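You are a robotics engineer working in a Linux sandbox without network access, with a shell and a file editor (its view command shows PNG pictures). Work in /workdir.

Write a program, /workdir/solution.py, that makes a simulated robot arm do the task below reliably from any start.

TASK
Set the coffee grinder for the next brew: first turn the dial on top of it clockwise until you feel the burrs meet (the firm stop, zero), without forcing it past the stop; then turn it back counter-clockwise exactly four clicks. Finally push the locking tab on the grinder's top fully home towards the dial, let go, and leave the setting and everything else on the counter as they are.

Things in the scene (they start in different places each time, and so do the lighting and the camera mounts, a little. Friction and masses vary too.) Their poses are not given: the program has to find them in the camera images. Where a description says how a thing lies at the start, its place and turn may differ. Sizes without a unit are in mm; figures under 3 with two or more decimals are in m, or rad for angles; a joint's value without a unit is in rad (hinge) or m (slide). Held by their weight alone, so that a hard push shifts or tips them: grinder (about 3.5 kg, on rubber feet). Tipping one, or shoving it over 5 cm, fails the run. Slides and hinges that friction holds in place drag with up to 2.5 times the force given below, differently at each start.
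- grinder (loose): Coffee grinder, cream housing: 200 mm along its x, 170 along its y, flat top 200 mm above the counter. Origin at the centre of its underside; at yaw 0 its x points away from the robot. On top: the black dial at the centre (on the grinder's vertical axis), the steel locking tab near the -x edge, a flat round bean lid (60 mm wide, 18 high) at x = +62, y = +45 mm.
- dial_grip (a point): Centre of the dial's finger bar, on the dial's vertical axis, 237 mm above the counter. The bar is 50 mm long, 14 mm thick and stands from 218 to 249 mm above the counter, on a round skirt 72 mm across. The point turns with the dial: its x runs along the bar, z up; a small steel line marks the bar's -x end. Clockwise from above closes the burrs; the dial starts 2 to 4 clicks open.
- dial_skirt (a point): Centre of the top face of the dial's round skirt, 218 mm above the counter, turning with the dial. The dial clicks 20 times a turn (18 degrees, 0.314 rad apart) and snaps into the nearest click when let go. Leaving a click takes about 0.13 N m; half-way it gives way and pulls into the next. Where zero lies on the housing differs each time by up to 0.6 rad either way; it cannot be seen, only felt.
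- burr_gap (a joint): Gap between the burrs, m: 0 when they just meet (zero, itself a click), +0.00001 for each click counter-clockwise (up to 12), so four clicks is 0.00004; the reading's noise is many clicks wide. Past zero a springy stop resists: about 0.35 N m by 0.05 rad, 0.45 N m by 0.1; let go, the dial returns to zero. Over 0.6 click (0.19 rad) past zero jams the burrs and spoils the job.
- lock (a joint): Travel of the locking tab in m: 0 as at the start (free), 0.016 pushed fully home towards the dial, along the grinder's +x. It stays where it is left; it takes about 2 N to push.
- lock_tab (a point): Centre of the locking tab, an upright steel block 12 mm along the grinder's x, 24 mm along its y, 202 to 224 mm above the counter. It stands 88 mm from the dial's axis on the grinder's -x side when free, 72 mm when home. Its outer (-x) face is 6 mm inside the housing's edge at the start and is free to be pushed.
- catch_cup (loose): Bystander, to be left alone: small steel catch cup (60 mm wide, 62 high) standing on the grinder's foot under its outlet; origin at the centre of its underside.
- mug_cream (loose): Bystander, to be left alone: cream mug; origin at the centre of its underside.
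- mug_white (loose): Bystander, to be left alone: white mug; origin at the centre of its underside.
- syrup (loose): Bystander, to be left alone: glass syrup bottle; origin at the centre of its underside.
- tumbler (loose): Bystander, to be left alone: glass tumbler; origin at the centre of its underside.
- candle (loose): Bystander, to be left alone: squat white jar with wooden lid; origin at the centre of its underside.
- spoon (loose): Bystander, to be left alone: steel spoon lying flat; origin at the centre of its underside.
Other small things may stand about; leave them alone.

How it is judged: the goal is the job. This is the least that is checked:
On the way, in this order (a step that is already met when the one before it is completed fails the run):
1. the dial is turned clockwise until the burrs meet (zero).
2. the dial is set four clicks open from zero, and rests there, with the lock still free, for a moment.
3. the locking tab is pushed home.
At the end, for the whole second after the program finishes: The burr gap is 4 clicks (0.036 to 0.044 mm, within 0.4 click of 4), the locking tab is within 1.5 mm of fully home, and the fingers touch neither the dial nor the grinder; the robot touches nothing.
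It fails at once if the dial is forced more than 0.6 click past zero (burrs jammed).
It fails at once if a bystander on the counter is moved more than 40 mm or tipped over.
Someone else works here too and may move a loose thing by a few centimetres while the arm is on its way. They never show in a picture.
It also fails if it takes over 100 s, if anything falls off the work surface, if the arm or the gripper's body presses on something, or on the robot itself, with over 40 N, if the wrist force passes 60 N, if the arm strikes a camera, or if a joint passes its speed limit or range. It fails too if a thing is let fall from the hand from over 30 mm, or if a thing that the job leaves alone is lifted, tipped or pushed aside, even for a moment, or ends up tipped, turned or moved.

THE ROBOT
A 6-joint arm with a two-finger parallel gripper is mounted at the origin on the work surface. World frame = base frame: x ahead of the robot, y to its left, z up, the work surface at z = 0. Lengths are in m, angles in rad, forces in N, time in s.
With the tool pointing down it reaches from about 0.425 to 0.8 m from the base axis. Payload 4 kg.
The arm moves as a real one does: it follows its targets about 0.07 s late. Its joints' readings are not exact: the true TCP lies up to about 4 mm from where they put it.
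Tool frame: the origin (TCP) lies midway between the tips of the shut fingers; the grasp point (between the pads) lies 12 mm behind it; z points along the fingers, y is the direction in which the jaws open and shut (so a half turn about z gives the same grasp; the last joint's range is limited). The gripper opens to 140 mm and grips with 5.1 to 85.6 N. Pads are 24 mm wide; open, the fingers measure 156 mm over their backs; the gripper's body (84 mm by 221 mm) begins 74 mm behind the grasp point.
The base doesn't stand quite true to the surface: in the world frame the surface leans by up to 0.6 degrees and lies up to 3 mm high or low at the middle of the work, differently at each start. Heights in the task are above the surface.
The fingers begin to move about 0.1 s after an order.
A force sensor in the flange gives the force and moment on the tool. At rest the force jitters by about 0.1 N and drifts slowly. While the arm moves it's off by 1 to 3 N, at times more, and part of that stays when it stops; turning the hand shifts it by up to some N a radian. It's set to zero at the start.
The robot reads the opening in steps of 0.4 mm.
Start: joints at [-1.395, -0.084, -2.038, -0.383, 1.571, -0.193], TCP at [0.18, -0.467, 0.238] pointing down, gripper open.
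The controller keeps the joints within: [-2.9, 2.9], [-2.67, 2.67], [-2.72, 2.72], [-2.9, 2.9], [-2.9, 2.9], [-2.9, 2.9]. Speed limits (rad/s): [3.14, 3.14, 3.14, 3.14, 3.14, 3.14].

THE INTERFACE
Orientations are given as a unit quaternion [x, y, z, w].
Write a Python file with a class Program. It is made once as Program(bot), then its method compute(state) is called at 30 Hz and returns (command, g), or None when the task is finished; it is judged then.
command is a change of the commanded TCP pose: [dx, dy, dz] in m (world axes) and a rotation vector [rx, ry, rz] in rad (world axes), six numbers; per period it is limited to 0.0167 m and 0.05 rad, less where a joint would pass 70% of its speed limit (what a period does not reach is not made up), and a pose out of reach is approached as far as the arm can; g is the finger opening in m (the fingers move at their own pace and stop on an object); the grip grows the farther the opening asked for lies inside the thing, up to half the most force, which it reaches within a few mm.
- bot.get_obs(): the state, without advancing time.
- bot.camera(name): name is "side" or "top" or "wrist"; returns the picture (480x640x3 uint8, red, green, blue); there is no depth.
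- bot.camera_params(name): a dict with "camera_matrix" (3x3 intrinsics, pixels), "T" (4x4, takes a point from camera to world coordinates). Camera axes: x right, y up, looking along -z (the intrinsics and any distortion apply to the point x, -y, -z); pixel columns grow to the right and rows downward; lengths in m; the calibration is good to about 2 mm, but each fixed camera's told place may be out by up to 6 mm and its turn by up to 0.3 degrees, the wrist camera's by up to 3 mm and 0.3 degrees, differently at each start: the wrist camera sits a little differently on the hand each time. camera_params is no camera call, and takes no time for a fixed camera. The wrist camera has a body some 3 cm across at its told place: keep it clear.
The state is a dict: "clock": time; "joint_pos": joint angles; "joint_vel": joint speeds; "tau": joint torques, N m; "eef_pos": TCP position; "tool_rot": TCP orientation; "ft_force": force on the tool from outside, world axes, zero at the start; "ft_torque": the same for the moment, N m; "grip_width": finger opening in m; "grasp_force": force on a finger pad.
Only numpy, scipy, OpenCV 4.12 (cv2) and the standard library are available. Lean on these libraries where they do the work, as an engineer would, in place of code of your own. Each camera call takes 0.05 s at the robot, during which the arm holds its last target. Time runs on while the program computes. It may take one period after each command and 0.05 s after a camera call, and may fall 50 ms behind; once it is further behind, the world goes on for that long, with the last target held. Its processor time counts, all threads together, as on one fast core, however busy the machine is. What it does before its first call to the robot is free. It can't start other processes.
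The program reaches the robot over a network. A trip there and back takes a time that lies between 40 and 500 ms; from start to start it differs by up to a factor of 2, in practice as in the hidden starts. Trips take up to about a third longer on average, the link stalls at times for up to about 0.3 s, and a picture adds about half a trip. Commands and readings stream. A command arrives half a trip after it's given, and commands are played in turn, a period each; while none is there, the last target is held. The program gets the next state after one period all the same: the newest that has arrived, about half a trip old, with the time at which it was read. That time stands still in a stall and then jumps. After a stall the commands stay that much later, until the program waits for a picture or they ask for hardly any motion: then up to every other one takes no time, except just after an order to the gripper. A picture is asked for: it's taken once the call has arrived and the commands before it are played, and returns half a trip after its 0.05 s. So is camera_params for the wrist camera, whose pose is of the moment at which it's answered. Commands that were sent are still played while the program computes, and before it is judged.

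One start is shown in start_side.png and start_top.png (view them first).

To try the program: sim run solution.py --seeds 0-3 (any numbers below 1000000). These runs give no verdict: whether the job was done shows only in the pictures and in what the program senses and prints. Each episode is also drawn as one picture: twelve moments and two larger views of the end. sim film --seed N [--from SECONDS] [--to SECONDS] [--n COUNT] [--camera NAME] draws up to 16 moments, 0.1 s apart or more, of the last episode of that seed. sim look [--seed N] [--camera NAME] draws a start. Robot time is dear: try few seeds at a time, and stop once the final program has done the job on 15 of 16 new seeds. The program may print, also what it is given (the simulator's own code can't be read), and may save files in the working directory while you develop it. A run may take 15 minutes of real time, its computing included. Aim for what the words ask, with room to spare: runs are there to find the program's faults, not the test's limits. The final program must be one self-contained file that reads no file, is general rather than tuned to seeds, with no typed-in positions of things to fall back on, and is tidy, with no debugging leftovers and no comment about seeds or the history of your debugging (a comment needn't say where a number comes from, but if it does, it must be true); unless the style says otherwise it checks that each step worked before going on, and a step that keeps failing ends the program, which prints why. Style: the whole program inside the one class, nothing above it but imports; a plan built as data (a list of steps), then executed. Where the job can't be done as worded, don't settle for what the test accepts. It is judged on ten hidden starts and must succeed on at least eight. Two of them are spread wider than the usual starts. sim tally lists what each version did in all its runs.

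View /workdir/start_side.png

View /workdir/start_top.png

```bash
cd /workdir; ls -la; sim --help; sim run --help; sim look --help; sim film --help; python3 -c "import cv2, scipy; print(cv2.__version__, scipy.__version__)"; nproc
```

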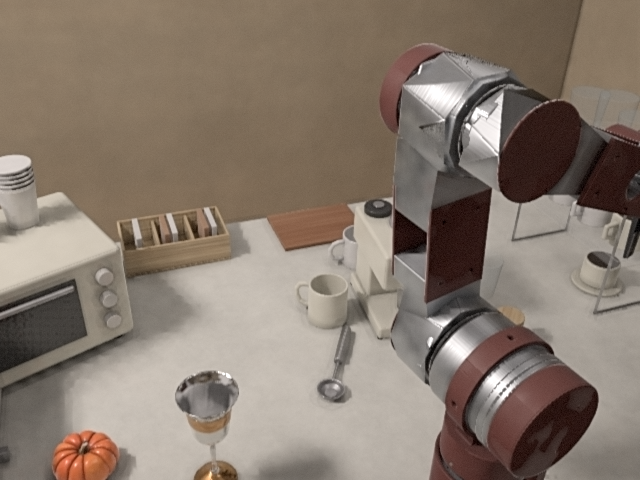

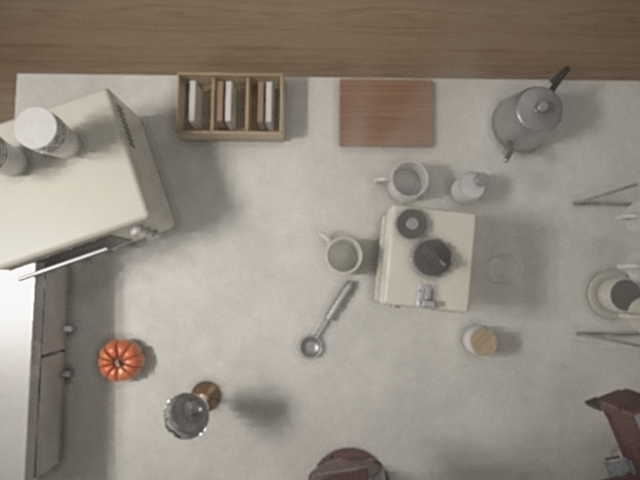

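```text
total 780
drwxr-xr-x  3 agent agent   4096 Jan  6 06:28 .
drwxr-xr-x 23 root  root    4096 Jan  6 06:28 ..
drwxr-xr-x  2 agent agent   4096 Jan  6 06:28 pics
-rw-r--r--  1 agent agent 397502 Jan  1  1970 start_side.png
-rw-r--r--  1 agent agent 384978 Jan  1  1970 start_top.png
usage: sim [-h] {run,look,film,tally} ...

positional arguments:
  {run,look,film,tally}

options:
  -h, --help            show this help message and exit
usage: sim run [-h] [--seeds SEEDS] [--film] program

positional arguments:
  program

options:
  -h, --help     show this help message and exit
  --seeds SEEDS
  --film
usage: sim look [-h] [--seed SEED] [--camera CAMERA]

options:
  -h, --help       show this help message and exit
  --seed SEED
  --camera CAMERA
usage: sim film [-h] [--seed SEED] [--from START] [--to STOP] [--n N]
                [--camera CAMERA]

options:
  -h, --help       show this help message and exit
  --seed SEED
  --from START
  --to STOP
  --n N
  --camera CAMERA
4.12.0 1.16.1
4
```

```bash
cd /workdir; for s in 0 1 2 3 4 5; do sim look --seed $s --camera top; done; sim look --seed 0 --camera wrist; sim look --seed 1; ls pics; sim tally
```

```text
picture: /workdir/pics/look_1.png
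picture: /workdir/pics/look_2.png
picture: /workdir/pics/look_3.png
picture: /workdir/pics/look_4.png
picture: /workdir/pics/look_5.png
picture: /workdir/pics/look_6.png
picture: /workdir/pics/look_7.png
picture: /workdir/pics/look_8.png
look_1.png
look_2.png
look_3.png
look_4.png
look_5.png
look_6.png
look_7.png
look_8.png
no runs yet
```

```bash
cd /workdir; python3 -c "
import cv2,numpy as np
im=[cv2.imread(f'pics/look_{i}.png') for i in range(1,9)]
print([i.shape for i in im])
cv2.imwrite('m.png',np.vstack([np.hstack(im[0:3]),np.hstack(im[3:6])]))
"
```

View /workdir/m.png

View /workdir/pics/look_7.png

View /workdir/pics/look_8.png

```text
[(480, 640, 3), (480, 640, 3), (480, 640, 3), (480, 640, 3), (480, 640, 3), (480, 640, 3), (480, 640, 3), (480, 640, 3)]
```

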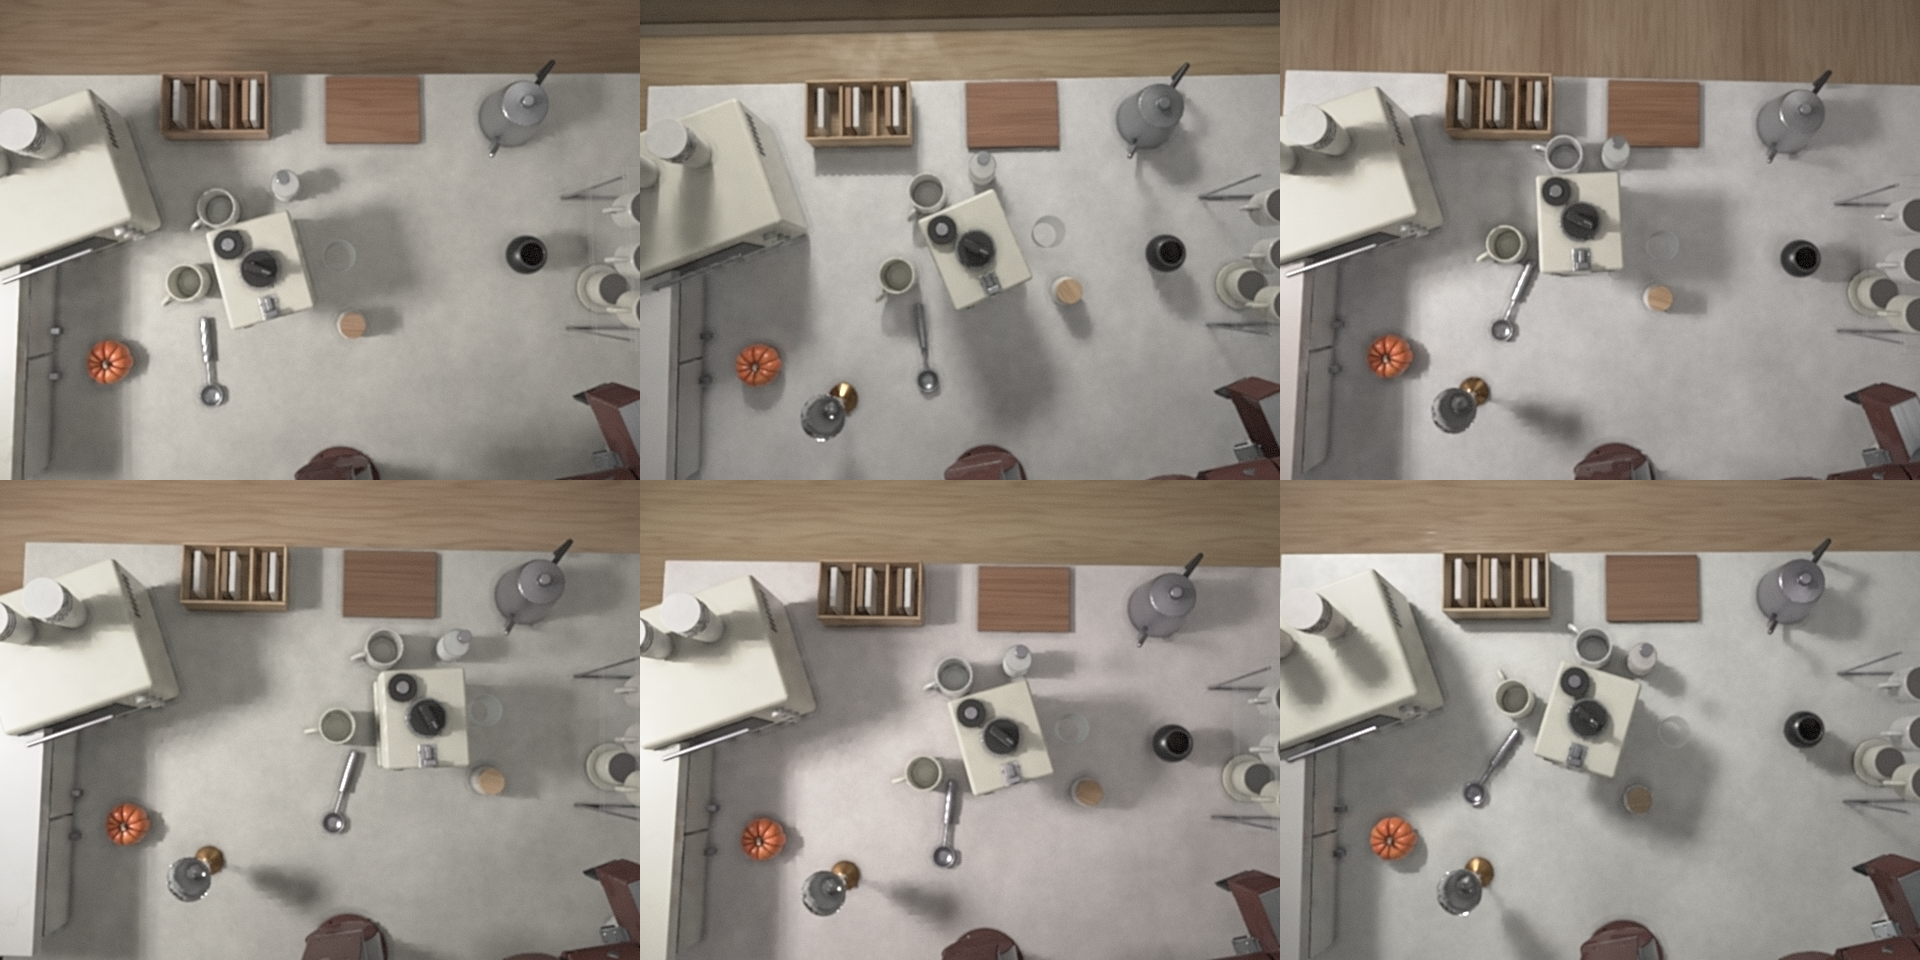

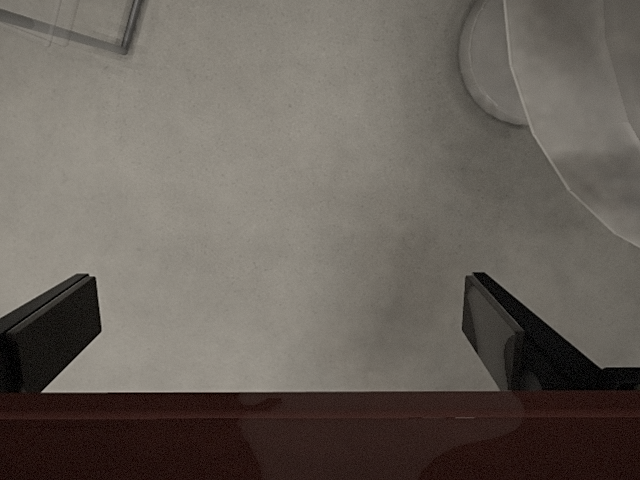

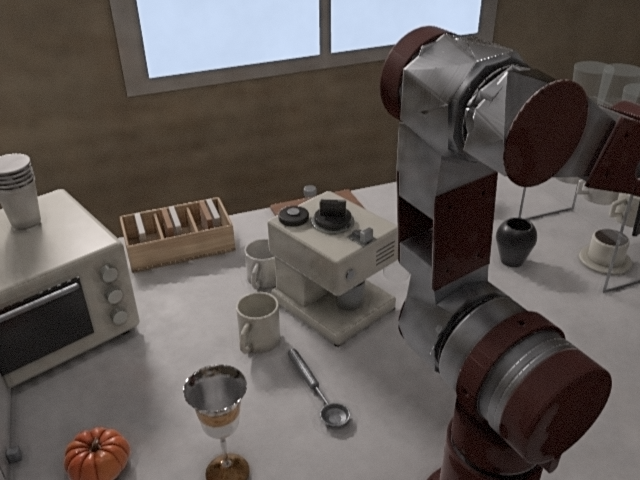

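```bash
cd /workdir; mkdir -p dev; cat > p0.py <<'E'
import numpy as np, cv2, pickle
class Program:
    def __init__(s,bot):
        s.bot=bot
        np.set_printoptions(precision=4,suppress=True)
        print(bot.get_obs())
        d={}
        for n in ['top','side','wrist']:
            p=bot.camera_params(n); print(n,p, bot.get_obs()['clock']); d[n]=(p,bot.camera(n)); print(bot.get_obs()['clock'])
        pickle.dump(d,open('dev/p0.pkl','wb'))
        s.k=0
    def compute(s,st):
        s.k+=1
        print(s.k,round(st['clock'],3),st['eef_pos'],st['ft_force'],st['ft_torque'],st['grip_width'])
        if s.k>45: return None
        return ([0,0,0.003 if 5<s.k<=20 else 0,0,0,0],0.14 if s.k<5 else 0.04)
E
sim run p0.py --seeds 0; ls dev pics
```

```text
seed 0: ran (3.45 s)
  peaks (forces smoothed over 0.04 s; joint_speed as a share of its limit): {'wrist_N': 2.72, 'joint_speed': 0.11}
  printed:
    {'clock': 0.0, 'joint_pos': array([-1.3954, -0.0837, -2.0472, -0.3786,  1.5708, -0.1925]), 'joint_vel': array([-0.001 , -0.0003, -0.0006, -0.0005, -0.002 , -0.    ]), 'tau': array([ -0.071 , -26.1403,  25.8415,  -6.1086,  -0.0128,   0.0088]), 'eef_pos': array([ 0.179 , -0.4618,  0.2326]), 'tool_rot': array([ 0.8245, -0.5658, -0.0049, -0.005 ]), 'ft_force': array([0., 0., 0.]), 'ft_torque': array([-0.    , -0.0005,  0.0003]), 'grasp_force': 0.0, 'grip_width': 0.14052499999999998}
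    top {'camera_matrix': array([[558.9271,   0.    , 321.8437],
           [  0.    , 558.9271, 235.0405],
           [  0.    ,   0.    ,   1.    ]]), 'T': array([[-0.0074,  0.9967, -0.0809,  0.4648],
           [-1.    , -0.0076, -0.0028,  0.0366],
           [-0.0034,  0.0809,  0.9967,  1.2943],
           [ 0.    ,  0.    ,  0.    ,  1.    ]])} 0.0
    0.125
    side {'camera_matrix': array([[651.9694,   0.    , 310.5452],
           [  0.    , 651.9694, 236.9378],
           [  0.    ,   0.    ,   1.    ]]), 'T': array([[-0.323 ,  0.5225, -0.7891, -0.451 ],
           [-0.9464, -0.1725,  0.2732,  0.3893],
           [ 0.0067,  0.835 ,  0.5502,  0.8543],
           [ 0.    ,  0.    ,  0.    ,  1.    ]])} 0.125
    0.2667
    wrist {'camera_matrix': array([[495.5358,   0.    , 324.1361],
           [  0.    , 495.5358, 230.7867],
           [  0.    ,   0.    ,   1.    ]]), 'T': array([[-0.9332,  0.349 ,  0.0863,  0.1874],
           [-0.3595, -0.9034, -0.2337, -0.5369],
           [-0.0036, -0.2491,  0.9685,  0.4126],
           [ 0.    ,  0.    ,  0.    ,  1.    ]])} 0.375
    0.55
    1 0.55 [ 0.179  -0.4618  0.2327] [-0.1961 -0.4121 -0.1849] [-0.0035  0.011  -0.0036] 0.14052499999999998
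    2 0.575 [ 0.179  -0.4618  0.2327] [-0.095  -0.0121 -0.3563] [-0.0027  0.0061 -0.0016] 0.14052499999999998
    3 0.617 [ 0.179  -0.4618  0.2327] [ 0.0077 -0.2804  0.1605] [-0.011   0.0084 -0.0034] 0.14052499999999998
    4 0.658 [ 0.179  -0.4618  0.2327] [-0.2779 -0.1284 -0.0606] [-0.006   0.0109 -0.004 ] 0.14052499999999998
    5 0.683 [ 0.179  -0.4619  0.2327] [-0.1829 -0.3638  0.1095] [-0.0107  0.0037 -0.004 ] 0.14052499999999998
    6 0.717 [ 0.179  -0.4619  0.2327] [-0.1145 -0.0354  0.0395] [0.0006 0.0085 0.0028] 0.14052499999999998
    7 0.717 [ 0.179  -0.4619  0.2327] [-0.1145 -0.0354  0.0395] [0.0006 0.0085 0.0028] 0.14052499999999998
    8 0.783 [ 0.179  -0.4618  0.2326] [-0.3727  0.1866 -0.1235] [-0.0009  0.0117 -0.0008] 0.14016
    9 0.817 [ 0.179  -0.4618  0.2326] [-0.22   -0.4853 -0.1962] [-0.0045  0.0111  0.0001] 0.14016
    10 0.858 [ 0.179  -0.4618  0.2327] [-0.1247 -0.4957  0.1059] [-0.0111  0.0059  0.0038] 0.14016
    11 0.875 [ 0.179  -0.4618  0.2327] [-0.0069  0.0649  0.0481] [-0.0117  0.0015 -0.0024] 0.14016
    12 0.917 [ 0.1788 -0.4613  0.2327] [ 0.0391 -0.2622 -2.1349] [-0.029  -0.0094  0.0023] 0.14016
    13 0.95 [ 0.1787 -0.4606  0.234 ] [-0.712  -0.1782 -3.8928] [ 0.0598  0.0349 -0.0043] 0.137605
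    14 0.975 [ 0.1787 -0.4609  0.2365] [-1.1405  0.6217 -3.6422] [0.0827 0.027  0.0005] 0.133955
    15 1.025 [ 0.1792 -0.463   0.2443] [1.9511 0.7554 0.0107] [-0.0134 -0.011   0.0026] 0.12446499999999999
    16 1.042 [ 0.1793 -0.4637  0.2469] [0.1854 0.2704 1.724 ] [-0.0314  0.0022  0.0083] 0.12118
    17 1.075 [ 0.1794 -0.4646  0.2514] [-0.4795  0.2292  1.4696] [-0.0466  0.0228  0.0002] 0.11388
    18 1.1 [ 0.1795 -0.4647  0.2539] [-0.166  -0.3412  0.457 ] [-0.0299  0.0095 -0.0032] 0.10876999999999999
    19 1.158 [ 0.1794 -0.4642  0.2585] [ 0.1627  0.0452 -0.7743] [ 0.0205  0.0081 -0.0029] 0.09562999999999999
    20 1.175 [ 0.1794 -0.464   0.2598] [ 0.0217 -0.5101 -0.7735] [ 0.0238  0.0058 -0.0001] 0.09197999999999999
    21 1.225 [ 0.1793 -0.4639  0.264 ] [ 0.2667  0.035  -0.5281] [0.0098 0.0148 0.0011] 0.08102999999999999
    22 1.25 [ 0.1793 -0.4639  0.2663] [-0.4051  0.0359 -0.5239] [ 0.0015  0.0167 -0.0003] 0.07518999999999999
    23 1.283 [ 0.1794 -0.464   0.2694] [-0.6281  0.0042  0.0047] [0.0103 0.0173 0.0056] 0.06788999999999999
    24 1.325 [ 0.1794 -0.4641  0.2732] [-0.8281  0.1579 -0.5911] [ 0.0068  0.016  -0.0031] 0.058765
    25 1.35 [ 0.1794 -0.4641  0.2754] [-0.4391  0.3038 -1.0991] [-0.0025  0.0242 -0.0031] 0.052925
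    26 1.383 [ 0.1794 -0.4641  0.2784] [ 0.0173  1.2888 -0.6827] [ 0.0568  0.0264 -0.0084] 0.04672
    27 1.417 [ 0.1795 -0.4647  0.2814] [-0.5812  0.7673 -0.0285] [0.0604 0.0223 0.0086] 0.043434999999999994
    28 1.45 [ 0.1797 -0.4657  0.2835] [ 0.0388 -0.8483  2.4894] [-0.0387 -0.0054 -0.0038] 0.04161
    29 1.492 [ 0.1797 -0.4657  0.2834] [ 0.2075 -0.1893  1.1238] [-0.0355 -0.0021 -0.002 ] 0.040514999999999995
    30 1.525 [ 0.1795 -0.4651  0.2822] [-0.7858  0.5886 -0.8153] [0.0386 0.0321 0.0039] 0.040514999999999995
    31 1.55 [ 0.1795 -0.4648  0.2817] [-0.2555  0.4137 -1.6906] [0.0525 0.0228 0.0005] 0.04015
    32 1.592 [ 0.1796 -0.4651  0.282 ] [-0.1286  0.3884 -0.1902] [0.028  0.0016 0.0017] 0.04015
    33 1.617 [ 0.1796 -0.4653  0.2824] [-0.1925  0.006   0.5197] [ 0.002   0.0064 -0.0027] 0.04015
    34 1.65 [ 0.1796 -0.4655  0.2826] [-0.0128  0.4905  0.4556] [0.0105 0.0111 0.0006] 0.04015
    35 1.683 [ 0.1796 -0.4655  0.2825] [-0.0693  0.4504 -0.3691] [ 0.0195 -0.0056  0.0094] 0.04015
    36 1.725 [ 0.1796 -0.4654  0.2823] [-0.1331  0.4725 -0.7382] [ 0.0295  0.0133 -0.0052] 0.04015
    37 1.758 [ 0.1796 -0.4655  0.2823] [ 0.0589 -0.0265 -0.6543] [ 0.0249  0.013  -0.0008] 0.04015
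    38 1.783 [ 0.1796 -0.4657  0.2825] [-0.8607  0.2946 -0.7032] [0.0214 0.0067 0.0017] 0.04015
    39 1.825 [ 0.1797 -0.4659  0.2828] [ 0.171   0.1513 -0.0547] [0.0232 0.0017 0.0057] 0.04015
    40 1.858 [ 0.1797 -0.466   0.2829] [-0.0365 -0.3961 -0.399 ] [ 0.0237  0.006  -0.0008] 0.04015
    41 1.875 [ 0.1797 -0.4661  0.283 ] [-0.2026  0.2144 -0.2047] [0.019  0.0075 0.0006] 0.04015
    42 1.917 [ 0.1797 -0.4662  0.2831] [ 0.2282  0.0082 -0.2144] [0.021  0.0016 0.0048] 0.04015
    43 1.958 [ 0.1798 -0.4662  0.2832] [ 0.1688  0.0386 -0.4595] [0.0244 0.0049 0.0049] 0.04015
    44 1.983 [ 0.1798 -0.4663  0.2832] [ 0.2156 -0.0228 -0.5408] [0.0265 0.0051 0.0035] 0.04015
    45 2.017 [ 0.1798 -0.4663  0.2832] [ 0.0318  0.3074 -0.2519] [0.0243 0.0155 0.0021] 0.04015
    46 2.05 [ 0.1798 -0.4663  0.2832] [ 0.1346  0.0483 -0.713 ] [ 0.0204  0.0015 -0.0043] 0.04015
seed 0 drawn, picture: /workdir/pics/film_1_0.png
1 run
dev:
p0.pkl

pics:
film_1_0.png
look_1.png
look_2.png
look_3.png
look_4.png
look_5.png
look_6.png
look_7.png
look_8.png
```

```bash
cd /workdir; cat > p1.py <<'E'
import numpy as np, cv2, pickle, time
from scipy.spatial.transform import Rotation as Rot
class Program:
    def __init__(s,bot):
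        s.bot=bot
        np.set_printoptions(precision=4,suppress=True)
        s.st=bot.get_obs()
        s.p=s.st['eef_pos'].copy(); s.R=Rot.from_quat(s.st['tool_rot']); s.g=0.14
        s.log=[]; s.shots=[]
        s.gen=s.run()
    def compute(s,st):
        s.st=st
        s.log.append((st,s.p.copy(),s.R.as_quat()))
        return next(s.gen,None)
    def down(s,yaw): return Rot.from_euler('z',yaw)*Rot.from_euler('x',np.pi)
    def move(s,p,yaw,v=0.25,w=0.9):
        p0,R0=s.p.copy(),s.R; rv=(s.down(yaw)*R0.inv()).as_rotvec(); d=np.array(p)-p0
        n=int(30*max(1.9*np.linalg.norm(d)/v,1.9*np.linalg.norm(rv)/w,0.5))
        for i in range(1,n+1):
            t=i/n; u=t**3*(10-15*t+6*t*t)
            pn=p0+u*d; Rn=Rot.from_rotvec(rv*u)*R0
            c=np.r_[pn-s.p,(Rn*s.R.inv()).as_rotvec()]; s.p,s.R=pn,Rn
            yield c,s.g
    def wait(s,t):
        for i in range(int(t*30)): yield np.zeros(6),s.g
    def shot(s,n):
        im=s.bot.camera(n); p=s.bot.camera_params(n); st=s.bot.get_obs()
        s.shots.append((n,im,p,st)); return im,p
    def find(s,im,p):
        res=0.003; z=0.218
        xs=np.arange(0.25,0.9,res); ys=np.arange(-0.45,0.45,res)
        X,Y=np.meshgrid(xs,ys); P=np.stack([X,Y,np.full_like(X,z)],-1)
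        c=(P-p['T'][:3,3])@p['T'][:3,:3]; K=p['camera_matrix']
        u=K[0,2]+K[0,0]*c[...,0]/-c[...,2]; v=K[1,2]-K[1,1]*c[...,1]/-c[...,2]
        g=cv2.remap(cv2.cvtColor(im,cv2.COLOR_RGB2GRAY),u.astype('f4'),v.astype('f4'),cv2.INTER_LINEAR).astype('f4')
        a=np.arange(-36,37)*res; A,B=np.meshgrid(a,a); best=(-1,)
        for yaw in np.arange(-1.2,1.2,0.08):
            x=A*np.cos(yaw)+B*np.sin(yaw); y=-A*np.sin(yaw)+B*np.cos(yaw)
            r=np.hypot(x-.062,y-.045)
            t=1-((np.hypot(x,y)<.036)|((r<.03)&(r>.012))).astype('f4')
            m=cv2.matchTemplate(g,t,cv2.TM_CCOEFF_NORMED); _,sc,_,l=cv2.minMaxLoc(m)
            if sc>best[0]: best=(sc,xs[l[0]+36],ys[l[1]+36],yaw)
        print(best); return np.array(best[1:3]),best[3]
    def run(s):
        c,yaw=s.find(*s.shot('top'))
        ex=np.array([np.cos(yaw),np.sin(yaw)])
        yield from s.move([*s.p[:2],0.38],-1.2)
        yield from s.move([0.45,-0.3,0.38],-0.6,v=0.4)
        yield from s.move([*(c-0.03*ex),0.36],yaw,v=0.4)
        yield from s.wait(0.7); s.shot('wrist'); s.shot('side')
        yield from s.move([*(c-0.03*ex),0.29],yaw)
        yield from s.wait(0.7); s.shot('wrist')
        s.g=0.04
        yield from s.move([*c,0.275],yaw+1.0)
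        yield from s.wait(0.7); s.shot('wrist');s.shot('side')
        s.g=0.0
        yield from s.move([*(c-0.115*ex),0.26],yaw)
        yield from s.wait(1); s.shot('wrist');s.shot('side')
        pickle.dump((s.log,s.shots),open(f'dev/p1_{c[0]:.3f}_{c[1]:.3f}.pkl','wb'))
E
sim run p1.py --seeds 0-1; ls dev
```

```text
seed 0: ran (15.69 s, 0.1 s of it while the program computed)
  peaks (forces smoothed over 0.04 s; joint_speed as a share of its limit): {'wrist_N': 3.04, 'joint_speed': 0.28}
  printed:
    (0.6466649770736694, np.float64(0.4870000000000002), np.float64(0.16200000000000053), np.float64(0.24000000000000132))
seed 1: ran (15.54 s, 0.1 s of it while the program computed)
  peaks (forces smoothed over 0.04 s; joint_speed as a share of its limit): {'wrist_N': 3.05, 'joint_speed': 0.28}
  printed:
    (0.7567125558853149, np.float64(0.5200000000000002), np.float64(0.030000000000000415), np.float64(0.40000000000000147))
seed 0 drawn, picture: /workdir/pics/film_3_0.png
seed 1 drawn, picture: /workdir/pics/film_3_1.png
2 run
p0.pkl
p1_0.487_0.162.pkl
p1_0.520_0.030.pkl
```

```bash
cd /workdir; cat > v.py <<'E'
import pickle,glob,cv2,numpy as np
from scipy.spatial.transform import Rotation as Rot
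np.set_printoptions(precision=4,suppress=True,linewidth=150)
for k,f in enumerate(sorted(glob.glob('dev/p1_*'))):
    log,shots=pickle.load(open(f,'rb'))
    ims=[s[1][...,::-1] for s in shots if s[0]=='wrist']; sd=[s[1][...,::-1] for s in shots if s[0]=='side']
    cv2.imwrite(f'm{k}.png',np.vstack([np.hstack(ims[:3]),np.hstack([ims[3]]+sd[1:])]))
    for n,im,p,st in shots:
        if n=='wrist':
            T=np.eye(4);T[:3,:3]=Rot.from_quat(st['tool_rot']).as_matrix();T[:3,3]=st['eef_pos']
            X=np.linalg.inv(T)@p['T']; print(X[:3,3],Rot.from_matrix(X[:3,:3]).as_euler('xyz'),st['eef_pos'],st['joint_pos'],st['ft_force'],st['ft_torque'])
    print(log[-1][0]['eef_pos']-log[-1][1], p['camera_matrix'])
E
python3 v.py
```

View /workdir/m0.png

View /workdir/m1.png

```text
[ 0.0706  0.0187 -0.181 ] [ 2.9035 -0.0009  1.5709] [0.4587 0.15   0.3659] [ 0.1172 -0.2241 -1.7502  0.0307  1.5696 -0.1225] [-5.7393 -3.3806 -0.345 ] [-0.0933  0.2408  0.0457]
[ 0.0706  0.0187 -0.181 ] [ 2.9036 -0.0009  1.5709] [0.4587 0.1502 0.296 ] [ 0.1175 -0.2081 -1.9623 -0.1978  1.5697 -0.1225] [-5.6792 -3.229  -0.3558] [-0.0747  0.2163  0.0463]
[ 0.0706  0.0187 -0.181 ] [ 2.9035 -0.0009  1.5709] [0.4878 0.1573 0.2809] [ 0.1183 -0.0943 -1.9113 -0.2547  1.5821 -1.1216] [-5.05   -8.222   0.0858] [-0.263   0.2044  0.0881]
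[ 0.0706  0.0187 -0.181 ] [ 2.9035 -0.0009  1.5709] [0.3761 0.1299 0.2659] [ 0.0903 -0.5042 -2.2505 -0.1897  1.5702 -0.1496] [-5.6598 -3.2574 -0.1436] [-0.0966  0.2141  0.0516]
[ 0.0008 -0.0047  0.006 ] [[651.9694   0.     310.5452]
 [  0.     651.9694 236.9378]
 [  0.       0.       1.    ]]
[ 0.0706  0.0187 -0.181 ] [ 2.9036 -0.0009  1.5709] [0.4932 0.0136 0.3659] [-0.1704 -0.189  -1.7217  0.025   1.576  -0.5704] [0.5472 4.7133 0.4867] [0.0514 0.0166 0.077 ]
[ 0.0706  0.0187 -0.181 ] [ 2.9035 -0.0009  1.5709] [0.4933 0.0137 0.296 ] [-0.1702 -0.1716 -1.9322 -0.2032  1.5761 -0.5704] [0.5078 4.6298 0.2612] [0.0497 0.0253 0.0826]
[ 0.0706  0.0187 -0.181 ] [ 2.9036 -0.0009  1.5709] [0.5209 0.0253 0.2809] [-0.143  -0.0616 -1.8772 -0.2479  1.5846 -1.543 ] [-2.647   6.0616  0.0257] [0.059  0.0357 0.0783]
[ 0.0706  0.0187 -0.181 ] [ 2.9036 -0.0009  1.5709] [ 0.4149 -0.0195  0.2659] [-0.2837 -0.4338 -2.2117 -0.2195  1.5775 -0.6836] [1.0936 5.0784 0.2329] [0.053  0.0215 0.0886]
[ 0.0009 -0.0047  0.006 ] [[651.9694   0.     310.5452]
 [  0.     651.9694 236.9378]
 [  0.       0.       1.    ]]
```

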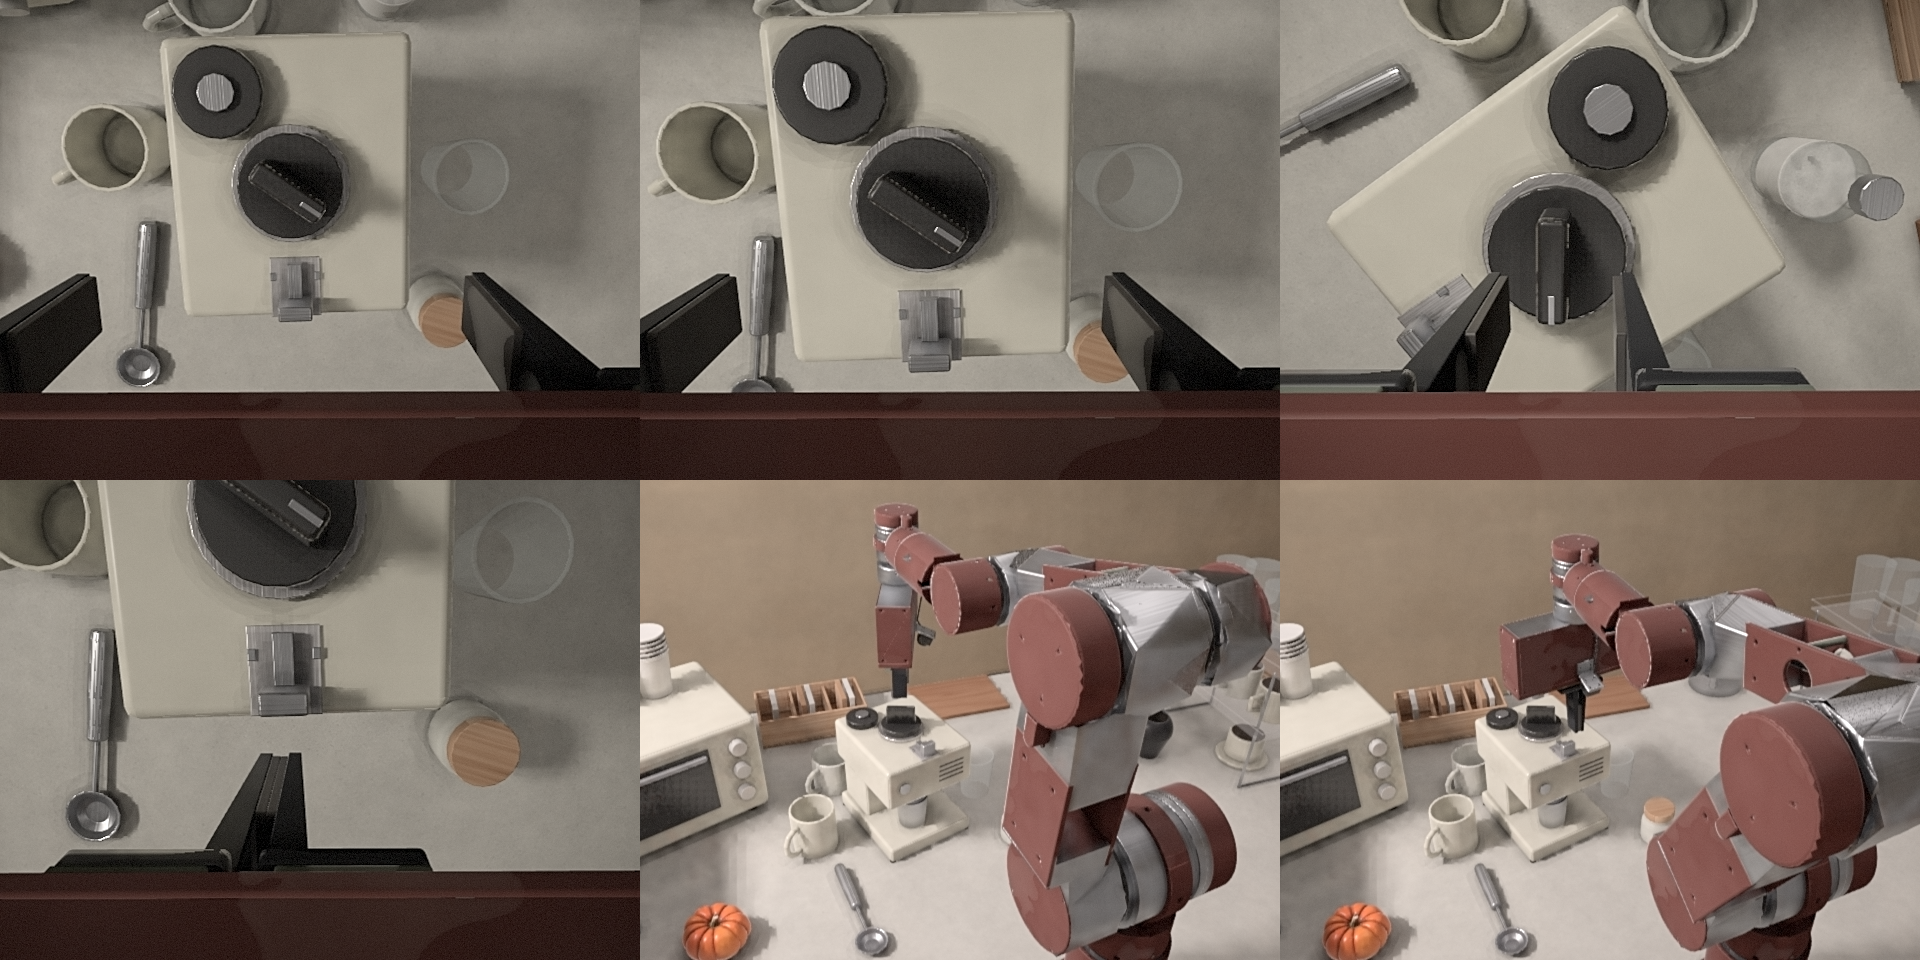

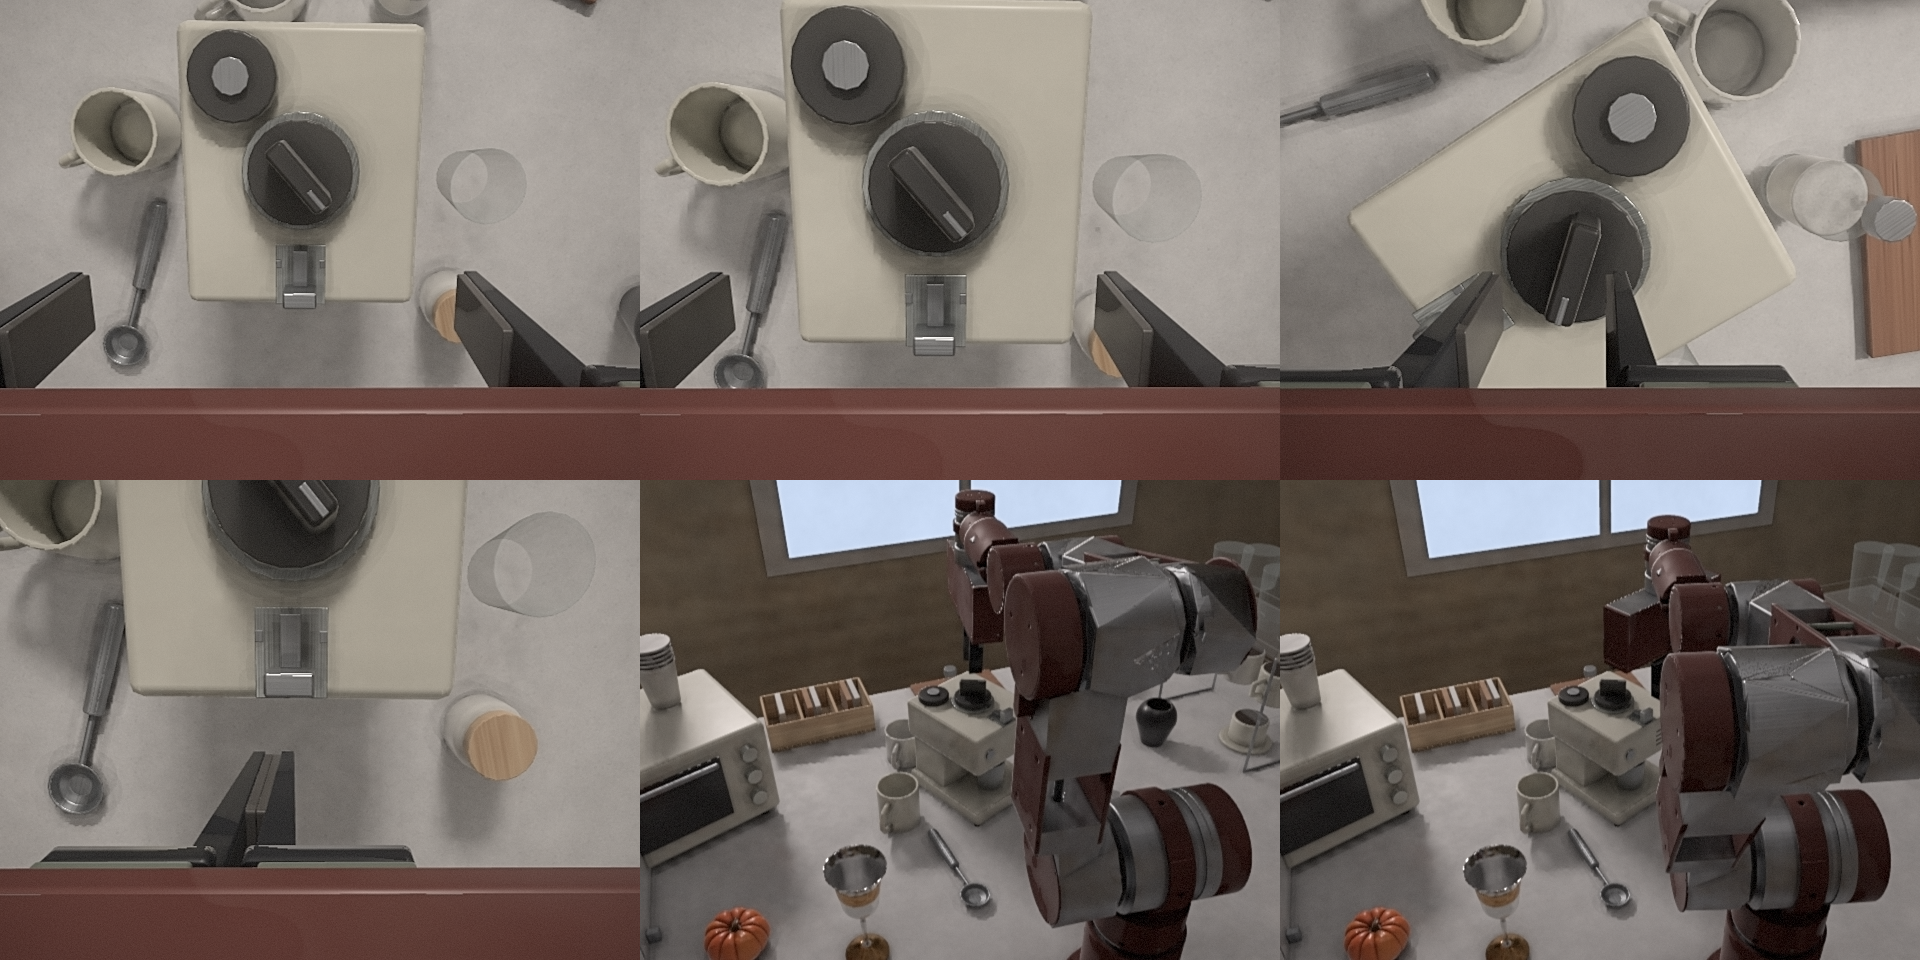

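```bash
cd /workdir; cat > v2.py <<'E'
import pickle,glob,cv2,numpy as np
rows=[]
for k,f in enumerate(sorted(glob.glob('dev/p1_*'))):
    log,shots=pickle.load(open(f,'rb'))
    w=[s for s in shots if s[0]=='wrist']
    g=lambda a:(255*(a/255.)**0.6).astype('u1')
    r=[cv2.resize(g(w[1][1][100:290,195:385,::-1]),None,fx=3.3,fy=3.3,interpolation=cv2.INTER_CUBIC),
       cv2.resize(g(w[2][1][155:345,190:380,::-1]),None,fx=3.3,fy=3.3,interpolation=cv2.INTER_CUBIC),
       cv2.resize(g(w[3][1][110:300,190:380,::-1]),None,fx=3.3,fy=3.3,interpolation=cv2.INTER_CUBIC)]
    rows.append(np.hstack(r))
cv2.imwrite('m.png',np.vstack(rows))
E
python3 v2.py
```

View /workdir/m.png

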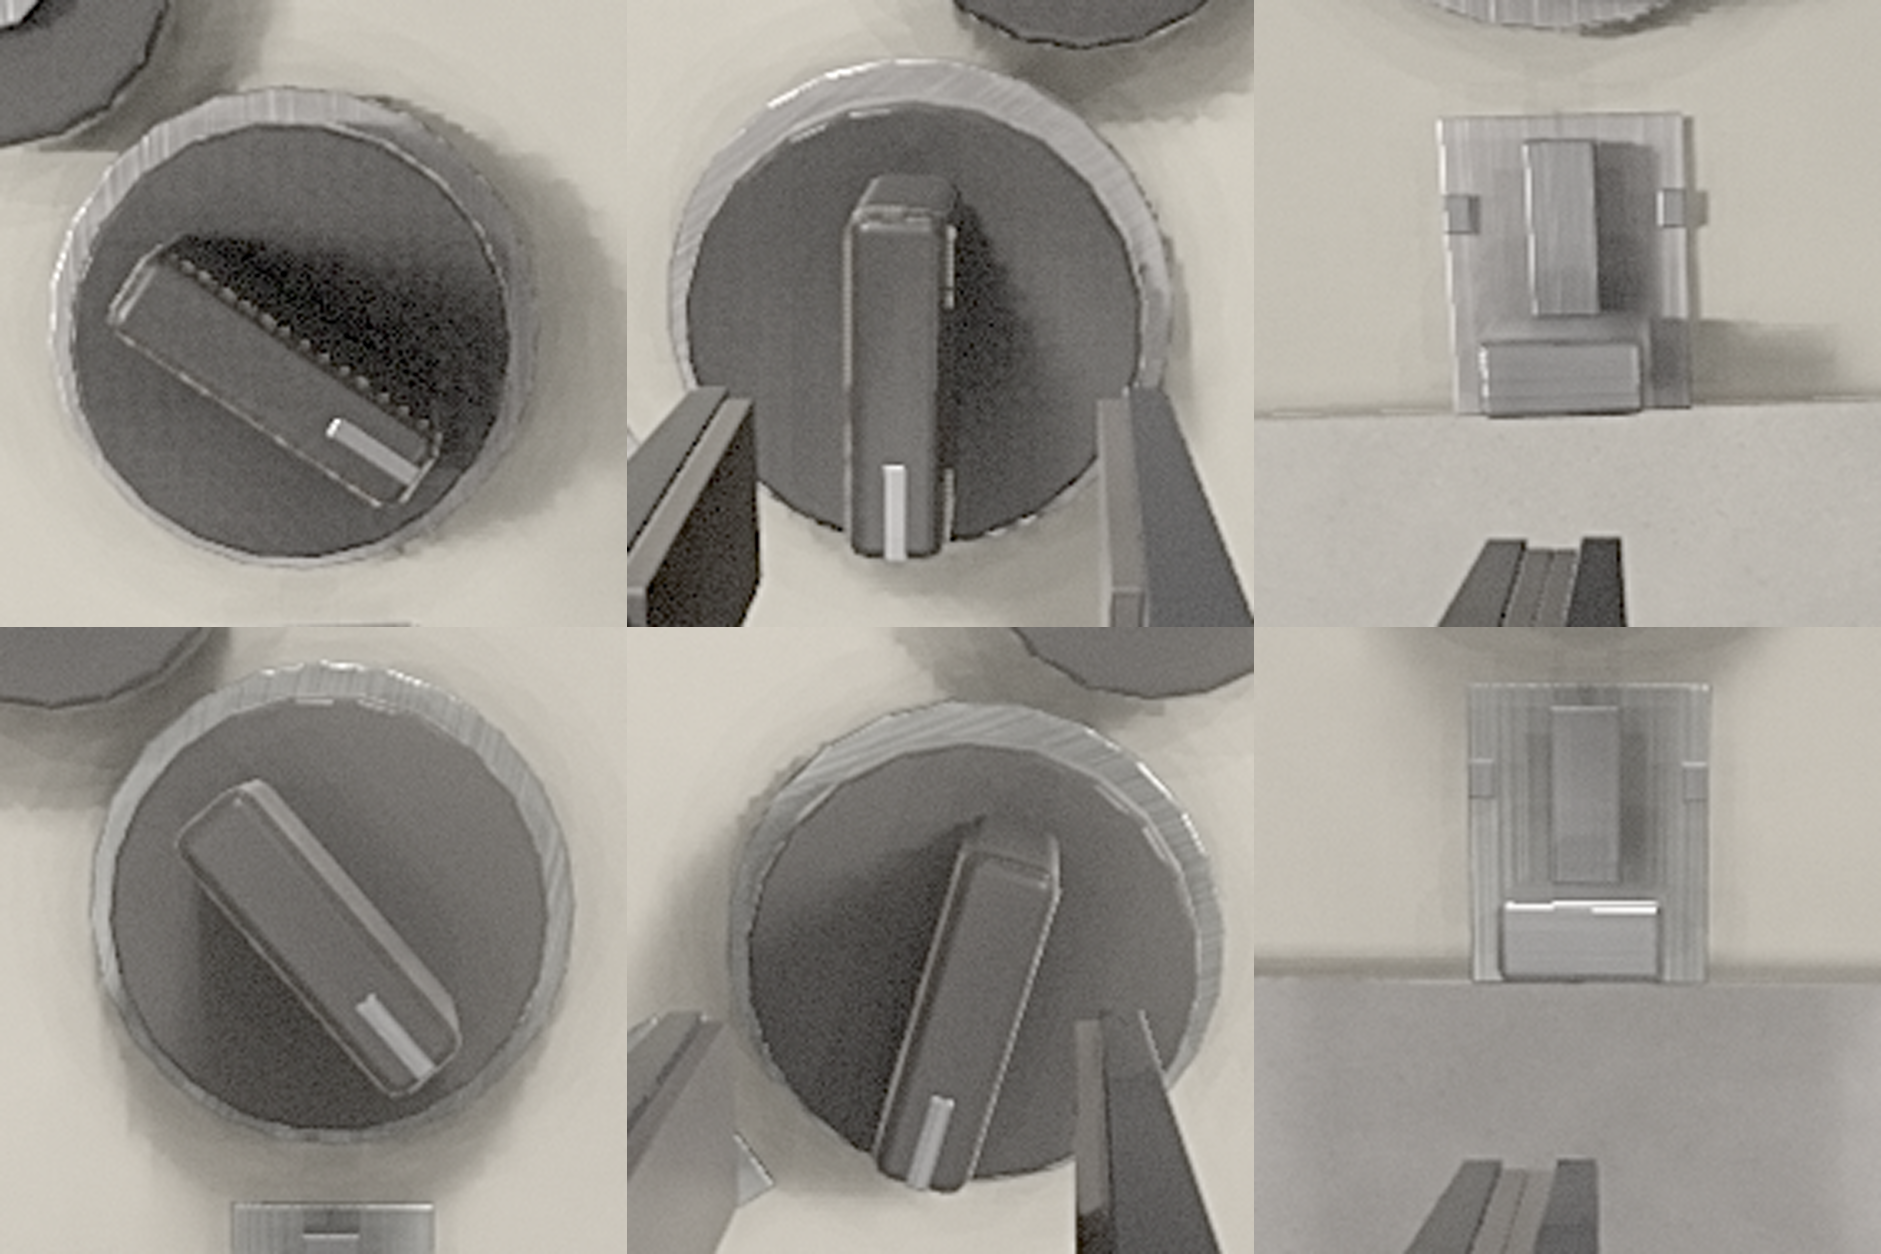

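```bash
cd /workdir; python3 -c "import matplotlib; print(matplotlib.__version__)"; cat > v3.py <<'E'
import pickle,glob,cv2,numpy as np
from scipy.spatial.transform import Rotation as Rot
np.set_printoptions(precision=2,suppress=True,linewidth=170)
f=sorted(glob.glob('dev/p1_*'))[0]
log,shots=pickle.load(open(f,'rb'))
off=log[-1][0]['eef_pos']-log[-1][1]
for i,(st,p,q) in enumerate(log):
    if i%4==0 and i>150: print(i,round(st['clock'],2),p*1e3,(st['eef_pos']-p-off)*1e3,(Rot.from_quat(st['tool_rot'])*Rot.from_quat(q).inv()).as_rotvec()*1e3,st['ft_force'],st['ft_torque']*1e3)
E
python3 v3.py
```

```text
152 5.31 [457.86 154.87 360.  ] [-0.08 -0.14  0.03] [  0.53 -14.3   -0.19] [-6.06 -3.53 -0.62] [-82.96 236.89  56.98]
156 5.42 [457.86 154.87 360.  ] [-0.04 -0.15 -0.03] [  0.5  -14.14  -0.24] [-6.06 -3.58 -0.36] [-79.3  233.18  56.51]
160 5.58 [457.86 154.87 360.  ] [-0.02 -0.14 -0.05] [  0.48 -14.1   -0.26] [-5.91 -3.42 -0.73] [-95.89 229.89  57.25]
164 6.17 [457.86 154.87 358.65] [ 0.04 -0.15  1.31] [  0.48 -14.18  -0.31] [-6.33 -3.42 -0.07] [-89.61 230.85  48.24]
168 6.31 [457.86 154.87 337.78] [ 0.89 -0.01 22.17] [  0.91 -17.95  -0.22] [-6.63 -3.77  1.14] [-92.03 246.26  49.2 ]
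172 6.44 [457.86 154.87 304.69] [ 1.47  0.13 36.75] [  1.17 -19.4   -0.12] [-6.22 -2.93 -0.05] [-59.35 205.9   49.51]
176 6.57 [457.86 154.87 290.19] [ 0.08  0.02 18.26] [  0.52 -14.71   0.05] [-7.12 -4.86 -1.72] [-91.87 209.31  54.7 ]
180 6.7 [457.86 154.87 290.  ] [-1.94 -0.26 -3.13] [-0.52 -5.67 -0.04] [-5.22 -3.21 -2.57] [-78.05 237.77  58.3 ]
184 6.83 [457.86 154.87 290.  ] [0.62 0.15 0.6 ] [  0.76 -15.82   0.14] [-5.23 -3.01  0.83] [-52.53 191.69  53.19]
188 6.96 [457.86 154.87 290.  ] [0.56 0.11 0.59] [  0.7  -15.58   0.08] [-6.21 -3.05 -0.67] [-71.7  242.55  54.18]
192 7.1 [457.86 154.87 290.  ] [0.59 0.11 0.77] [  0.81 -15.97   0.03] [-6.01 -2.83 -0.45] [-79.43 238.5   49.25]
196 7.23 [457.86 154.87 290.  ] [0.39 0.09 0.5 ] [  0.75 -15.49   0.03] [-5.83 -2.86 -0.42] [-82.7  231.47  52.75]
200 7.63 [457.87 154.87 290.  ] [-0.    0.04  0.01] [  0.6  -14.26  -0.26] [-5.7  -3.32 -0.26] [-82.27 224.27  51.41]
204 7.77 [458.08 154.92 289.89] [-0.23  0.01  0.1 ] [  0.74 -14.19  -7.42] [-5.58 -3.26 -0.45] [-84.42 223.18  49.41]
208 7.9 [458.77 155.09 289.53] [-0.92 -0.13  0.44] [  0.93 -14.16 -23.33] [-5.79 -2.88 -0.34] [-75.94 217.62  45.66]
212 8.03 [460.09 155.41 288.85] [-2.07 -0.38  0.52] [  1.23 -13.25 -49.92] [-5.89 -3.62 -0.61] [-97.8  235.11  40.05]
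216 8.16 [462.08 155.9  287.83] [-2.76 -0.57  0.79] [  1.96 -13.08 -76.9 ] [-6.36 -3.82 -0.09] [-97.47 219.78  50.94]
220 8.3 [464.68 156.54 286.49] [-3.35 -0.71  1.05] [  3.04 -12.75 -97.03] [-5.65 -4.3  -0.1 ] [-111.96  237.32   61.33]
224 8.41 [467.76 157.29 284.91] [-4.4  -0.96  1.57] [   4.21  -12.38 -133.47] [-6.49 -4.6   0.17] [-114.96  245.47   60.93]
228 8.55 [471.13 158.12 283.17] [-4.63 -1.02  1.63] [   5.65  -11.69 -141.32] [-6.23 -5.13 -0.48] [-130.32  245.6    71.96]
232 8.69 [474.59 158.96 281.39] [-4.56 -1.02  1.51] [   7.11  -10.72 -138.83] [-6.5  -5.74 -0.18] [-163.14  248.53   75.76]
236 8.82 [477.91 159.78 279.68] [-4.41 -1.03  1.37] [   8.43   -9.64 -134.34] [-6.23 -5.7  -1.42] [-174.04  240.19   81.88]
240 8.97 [480.88 160.5  278.15] [-3.8  -0.95  0.99] [   9.59   -8.43 -114.6 ] [-6.64 -7.86  0.78] [-210.17  230.96   84.77]
244 9.1 [483.34 161.1  276.88] [-3.22 -0.89  0.64] [ 10.46  -7.32 -95.52] [-6.25 -7.2  -0.22] [-223.96  219.75   80.15]
248 9.23 [485.17 161.55 275.94] [-2.52 -0.71  0.22] [ 11.12  -6.37 -71.71] [-5.78 -7.36 -0.41] [-229.48  211.6    94.09]
252 9.37 [486.32 161.83 275.35] [-1.78 -0.52 -0.2 ] [ 11.55  -5.68 -46.25] [-4.85 -7.67 -0.39] [-234.88  187.33   85.06]
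256 9.45 [486.87 161.97 275.07] [-1.48 -0.45 -0.37] [ 11.74  -5.36 -36.06] [-5.23 -7.82 -0.01] [-247.09  205.96   97.13]
260 9.62 [487. 162. 275.] [-0.55 -0.22 -0.41] [ 11.95  -5.99 -10.91] [-4.8  -8.06  0.17] [-262.98  214.66   88.4 ]
264 9.75 [487. 162. 275.] [-0.15 -0.06 -0.17] [12.13 -6.76 -1.57] [-5.36 -8.66 -0.19] [-261.59  198.81   95.28]
268 9.9 [487. 162. 275.] [-0.09 -0.02 -0.14] [12.14 -6.88 -0.06] [-5.32 -8.13 -0.27] [-258.23  206.24  100.59]
272 10.01 [487. 162. 275.] [-0.07 -0.01 -0.11] [12.16 -6.96 -0.04] [-5.18 -8.47  0.  ] [-262.72  200.48   88.35]
276 10.17 [487. 162. 275.] [-0.05  0.   -0.07] [12.17 -7.04 -0.04] [-5.51 -8.32  0.05] [-264.06  206.93  102.74]
280 10.28 [487. 162. 275.] [-0.04 -0.   -0.07] [12.16 -7.07 -0.05] [-4.81 -8.07 -0.11] [-267.72  207.18   88.55]
284 10.88 [486.97 161.99 275.  ] [ 0.    0.01 -0.05] [12.16 -7.1   0.27] [-4.99 -8.33 -0.  ] [-260.2   206.52   91.26]
288 11.02 [486.17 161.8  274.89] [0.8  0.2  0.06] [12.13 -7.15  7.41] [-5.09 -8.44 -0.19] [-260.79  201.75   92.74]
292 11.15 [483.53 161.15 274.53] [3.12 0.74 0.34] [12.05 -7.36 24.19] [-5.2  -8.29 -0.52] [-277.07  182.74   89.67]
296 11.28 [478.46 159.91 273.85] [5.55 1.69 0.5 ] [11.97 -7.28 48.85] [-5.59 -7.93 -0.06] [-256.95  181.14   92.61]
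300 11.42 [470.84 158.04 272.83] [8.13 2.66 1.09] [12.07 -8.38 74.11] [-4.58 -8.38 -1.01] [-202.8   154.79   91.54]
304 11.55 [460.87 155.61 271.49] [10.82  3.31  1.5 ] [11.56 -9.31 97.83] [-4.91 -7.14 -0.33] [-223.25  182.57   82.57]
308 11.68 [449.06 152.72 269.91] [12.92  3.81  1.94] [ 10.63 -10.69 116.51] [-5.   -7.97  1.01] [-216.31  182.05   88.71]
312 11.81 [436.13 149.55 268.17] [15.34  4.35  2.67] [  9.55 -13.37 135.28] [-5.83 -6.94  0.16] [-194.82  191.63   78.49]
316 11.94 [422.87 146.31 266.39] [15.81  4.46  2.94] [  8.2  -14.81 139.61] [-4.46 -6.2  -0.49] [-175.4   225.42   75.06]
320 12.07 [410.14 143.19 264.68] [15.27  4.33  3.03] [  6.76 -16.   135.08] [-5.34 -4.86 -0.54] [-161.35  228.58   65.43]
324 12.21 [398.74 140.4  263.15] [13.78  3.97  2.98] [  5.36 -16.97 122.1 ] [-5.95 -5.81  0.49] [-141.28  233.49   63.9 ]
328 12.33 [389.32 138.1  261.88] [12.19  3.58  2.9 ] [  4.15 -17.71 108.11] [-5.63 -3.73  0.66] [-121.66  239.92   55.91]
332 12.47 [382.32 136.38 260.94] [8.7  2.72 2.56] [  3.15 -18.31  77.02] [-6.66 -3.29  0.54] [-118.53  227.95   53.07]
336 12.61 [377.89 135.3  260.35] [5.7  1.98 2.24] [  2.47 -18.69  50.16] [-6.19 -2.74 -0.1 ] [-99.77 242.14  50.21]
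340 12.74 [375.79 134.79 260.07] [2.94 1.26 1.9 ] [  1.99 -18.78  25.36] [-5.9  -3.61  0.37] [-83.62 242.45  41.33]
344 12.87 [375.3  134.67 260.  ] [0.91 0.56 0.98] [  1.33 -16.81   8.04] [-5.9  -3.44 -0.15] [-88.8  233.77  47.36]
348 13.02 [375.3  134.66 260.  ] [0.09 0.15 0.3 ] [  0.96 -15.15   0.36] [-5.05 -3.42 -0.14] [-90.82 214.49  47.21]
352 13.15 [375.3  134.66 260.  ] [0.09 0.06 0.3 ] [  0.85 -15.08  -0.07] [-5.15 -3.49 -0.04] [-86.94 208.77  49.98]
356 13.28 [375.3  134.66 260.  ] [0.06 0.02 0.26] [  0.78 -14.92  -0.11] [-5.56 -3.61  0.05] [-93.44 212.17  59.84]
360 13.41 [375.3  134.66 260.  ] [0.03 0.01 0.22] [  0.73 -14.79  -0.11] [-5.59 -3.7  -0.18] [-86.58 225.86  45.92]
364 13.55 [375.3  134.66 260.  ] [0.03 0.01 0.19] [  0.72 -14.71  -0.13] [-5.54 -3.32 -0.06] [-81.87 216.96  49.64]
368 13.68 [375.3  134.66 260.  ] [0.   0.   0.06] [  0.68 -14.37  -0.13] [-5.56 -3.29 -0.05] [-101.09  218.64   51.33]
372 13.79 [375.3  134.66 260.  ] [ 0.   -0.    0.02] [  0.67 -14.26  -0.12] [-5.77 -3.51 -0.21] [-88.69 217.74  53.44]
Traceback (most recent call last):
  File "<string>", line 1, in <module>
    import matplotlib; print(matplotlib.__version__)
    ^^^^^^^^^^^^^^^^^
ModuleNotFoundError: No module named 'matplotlib'
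```

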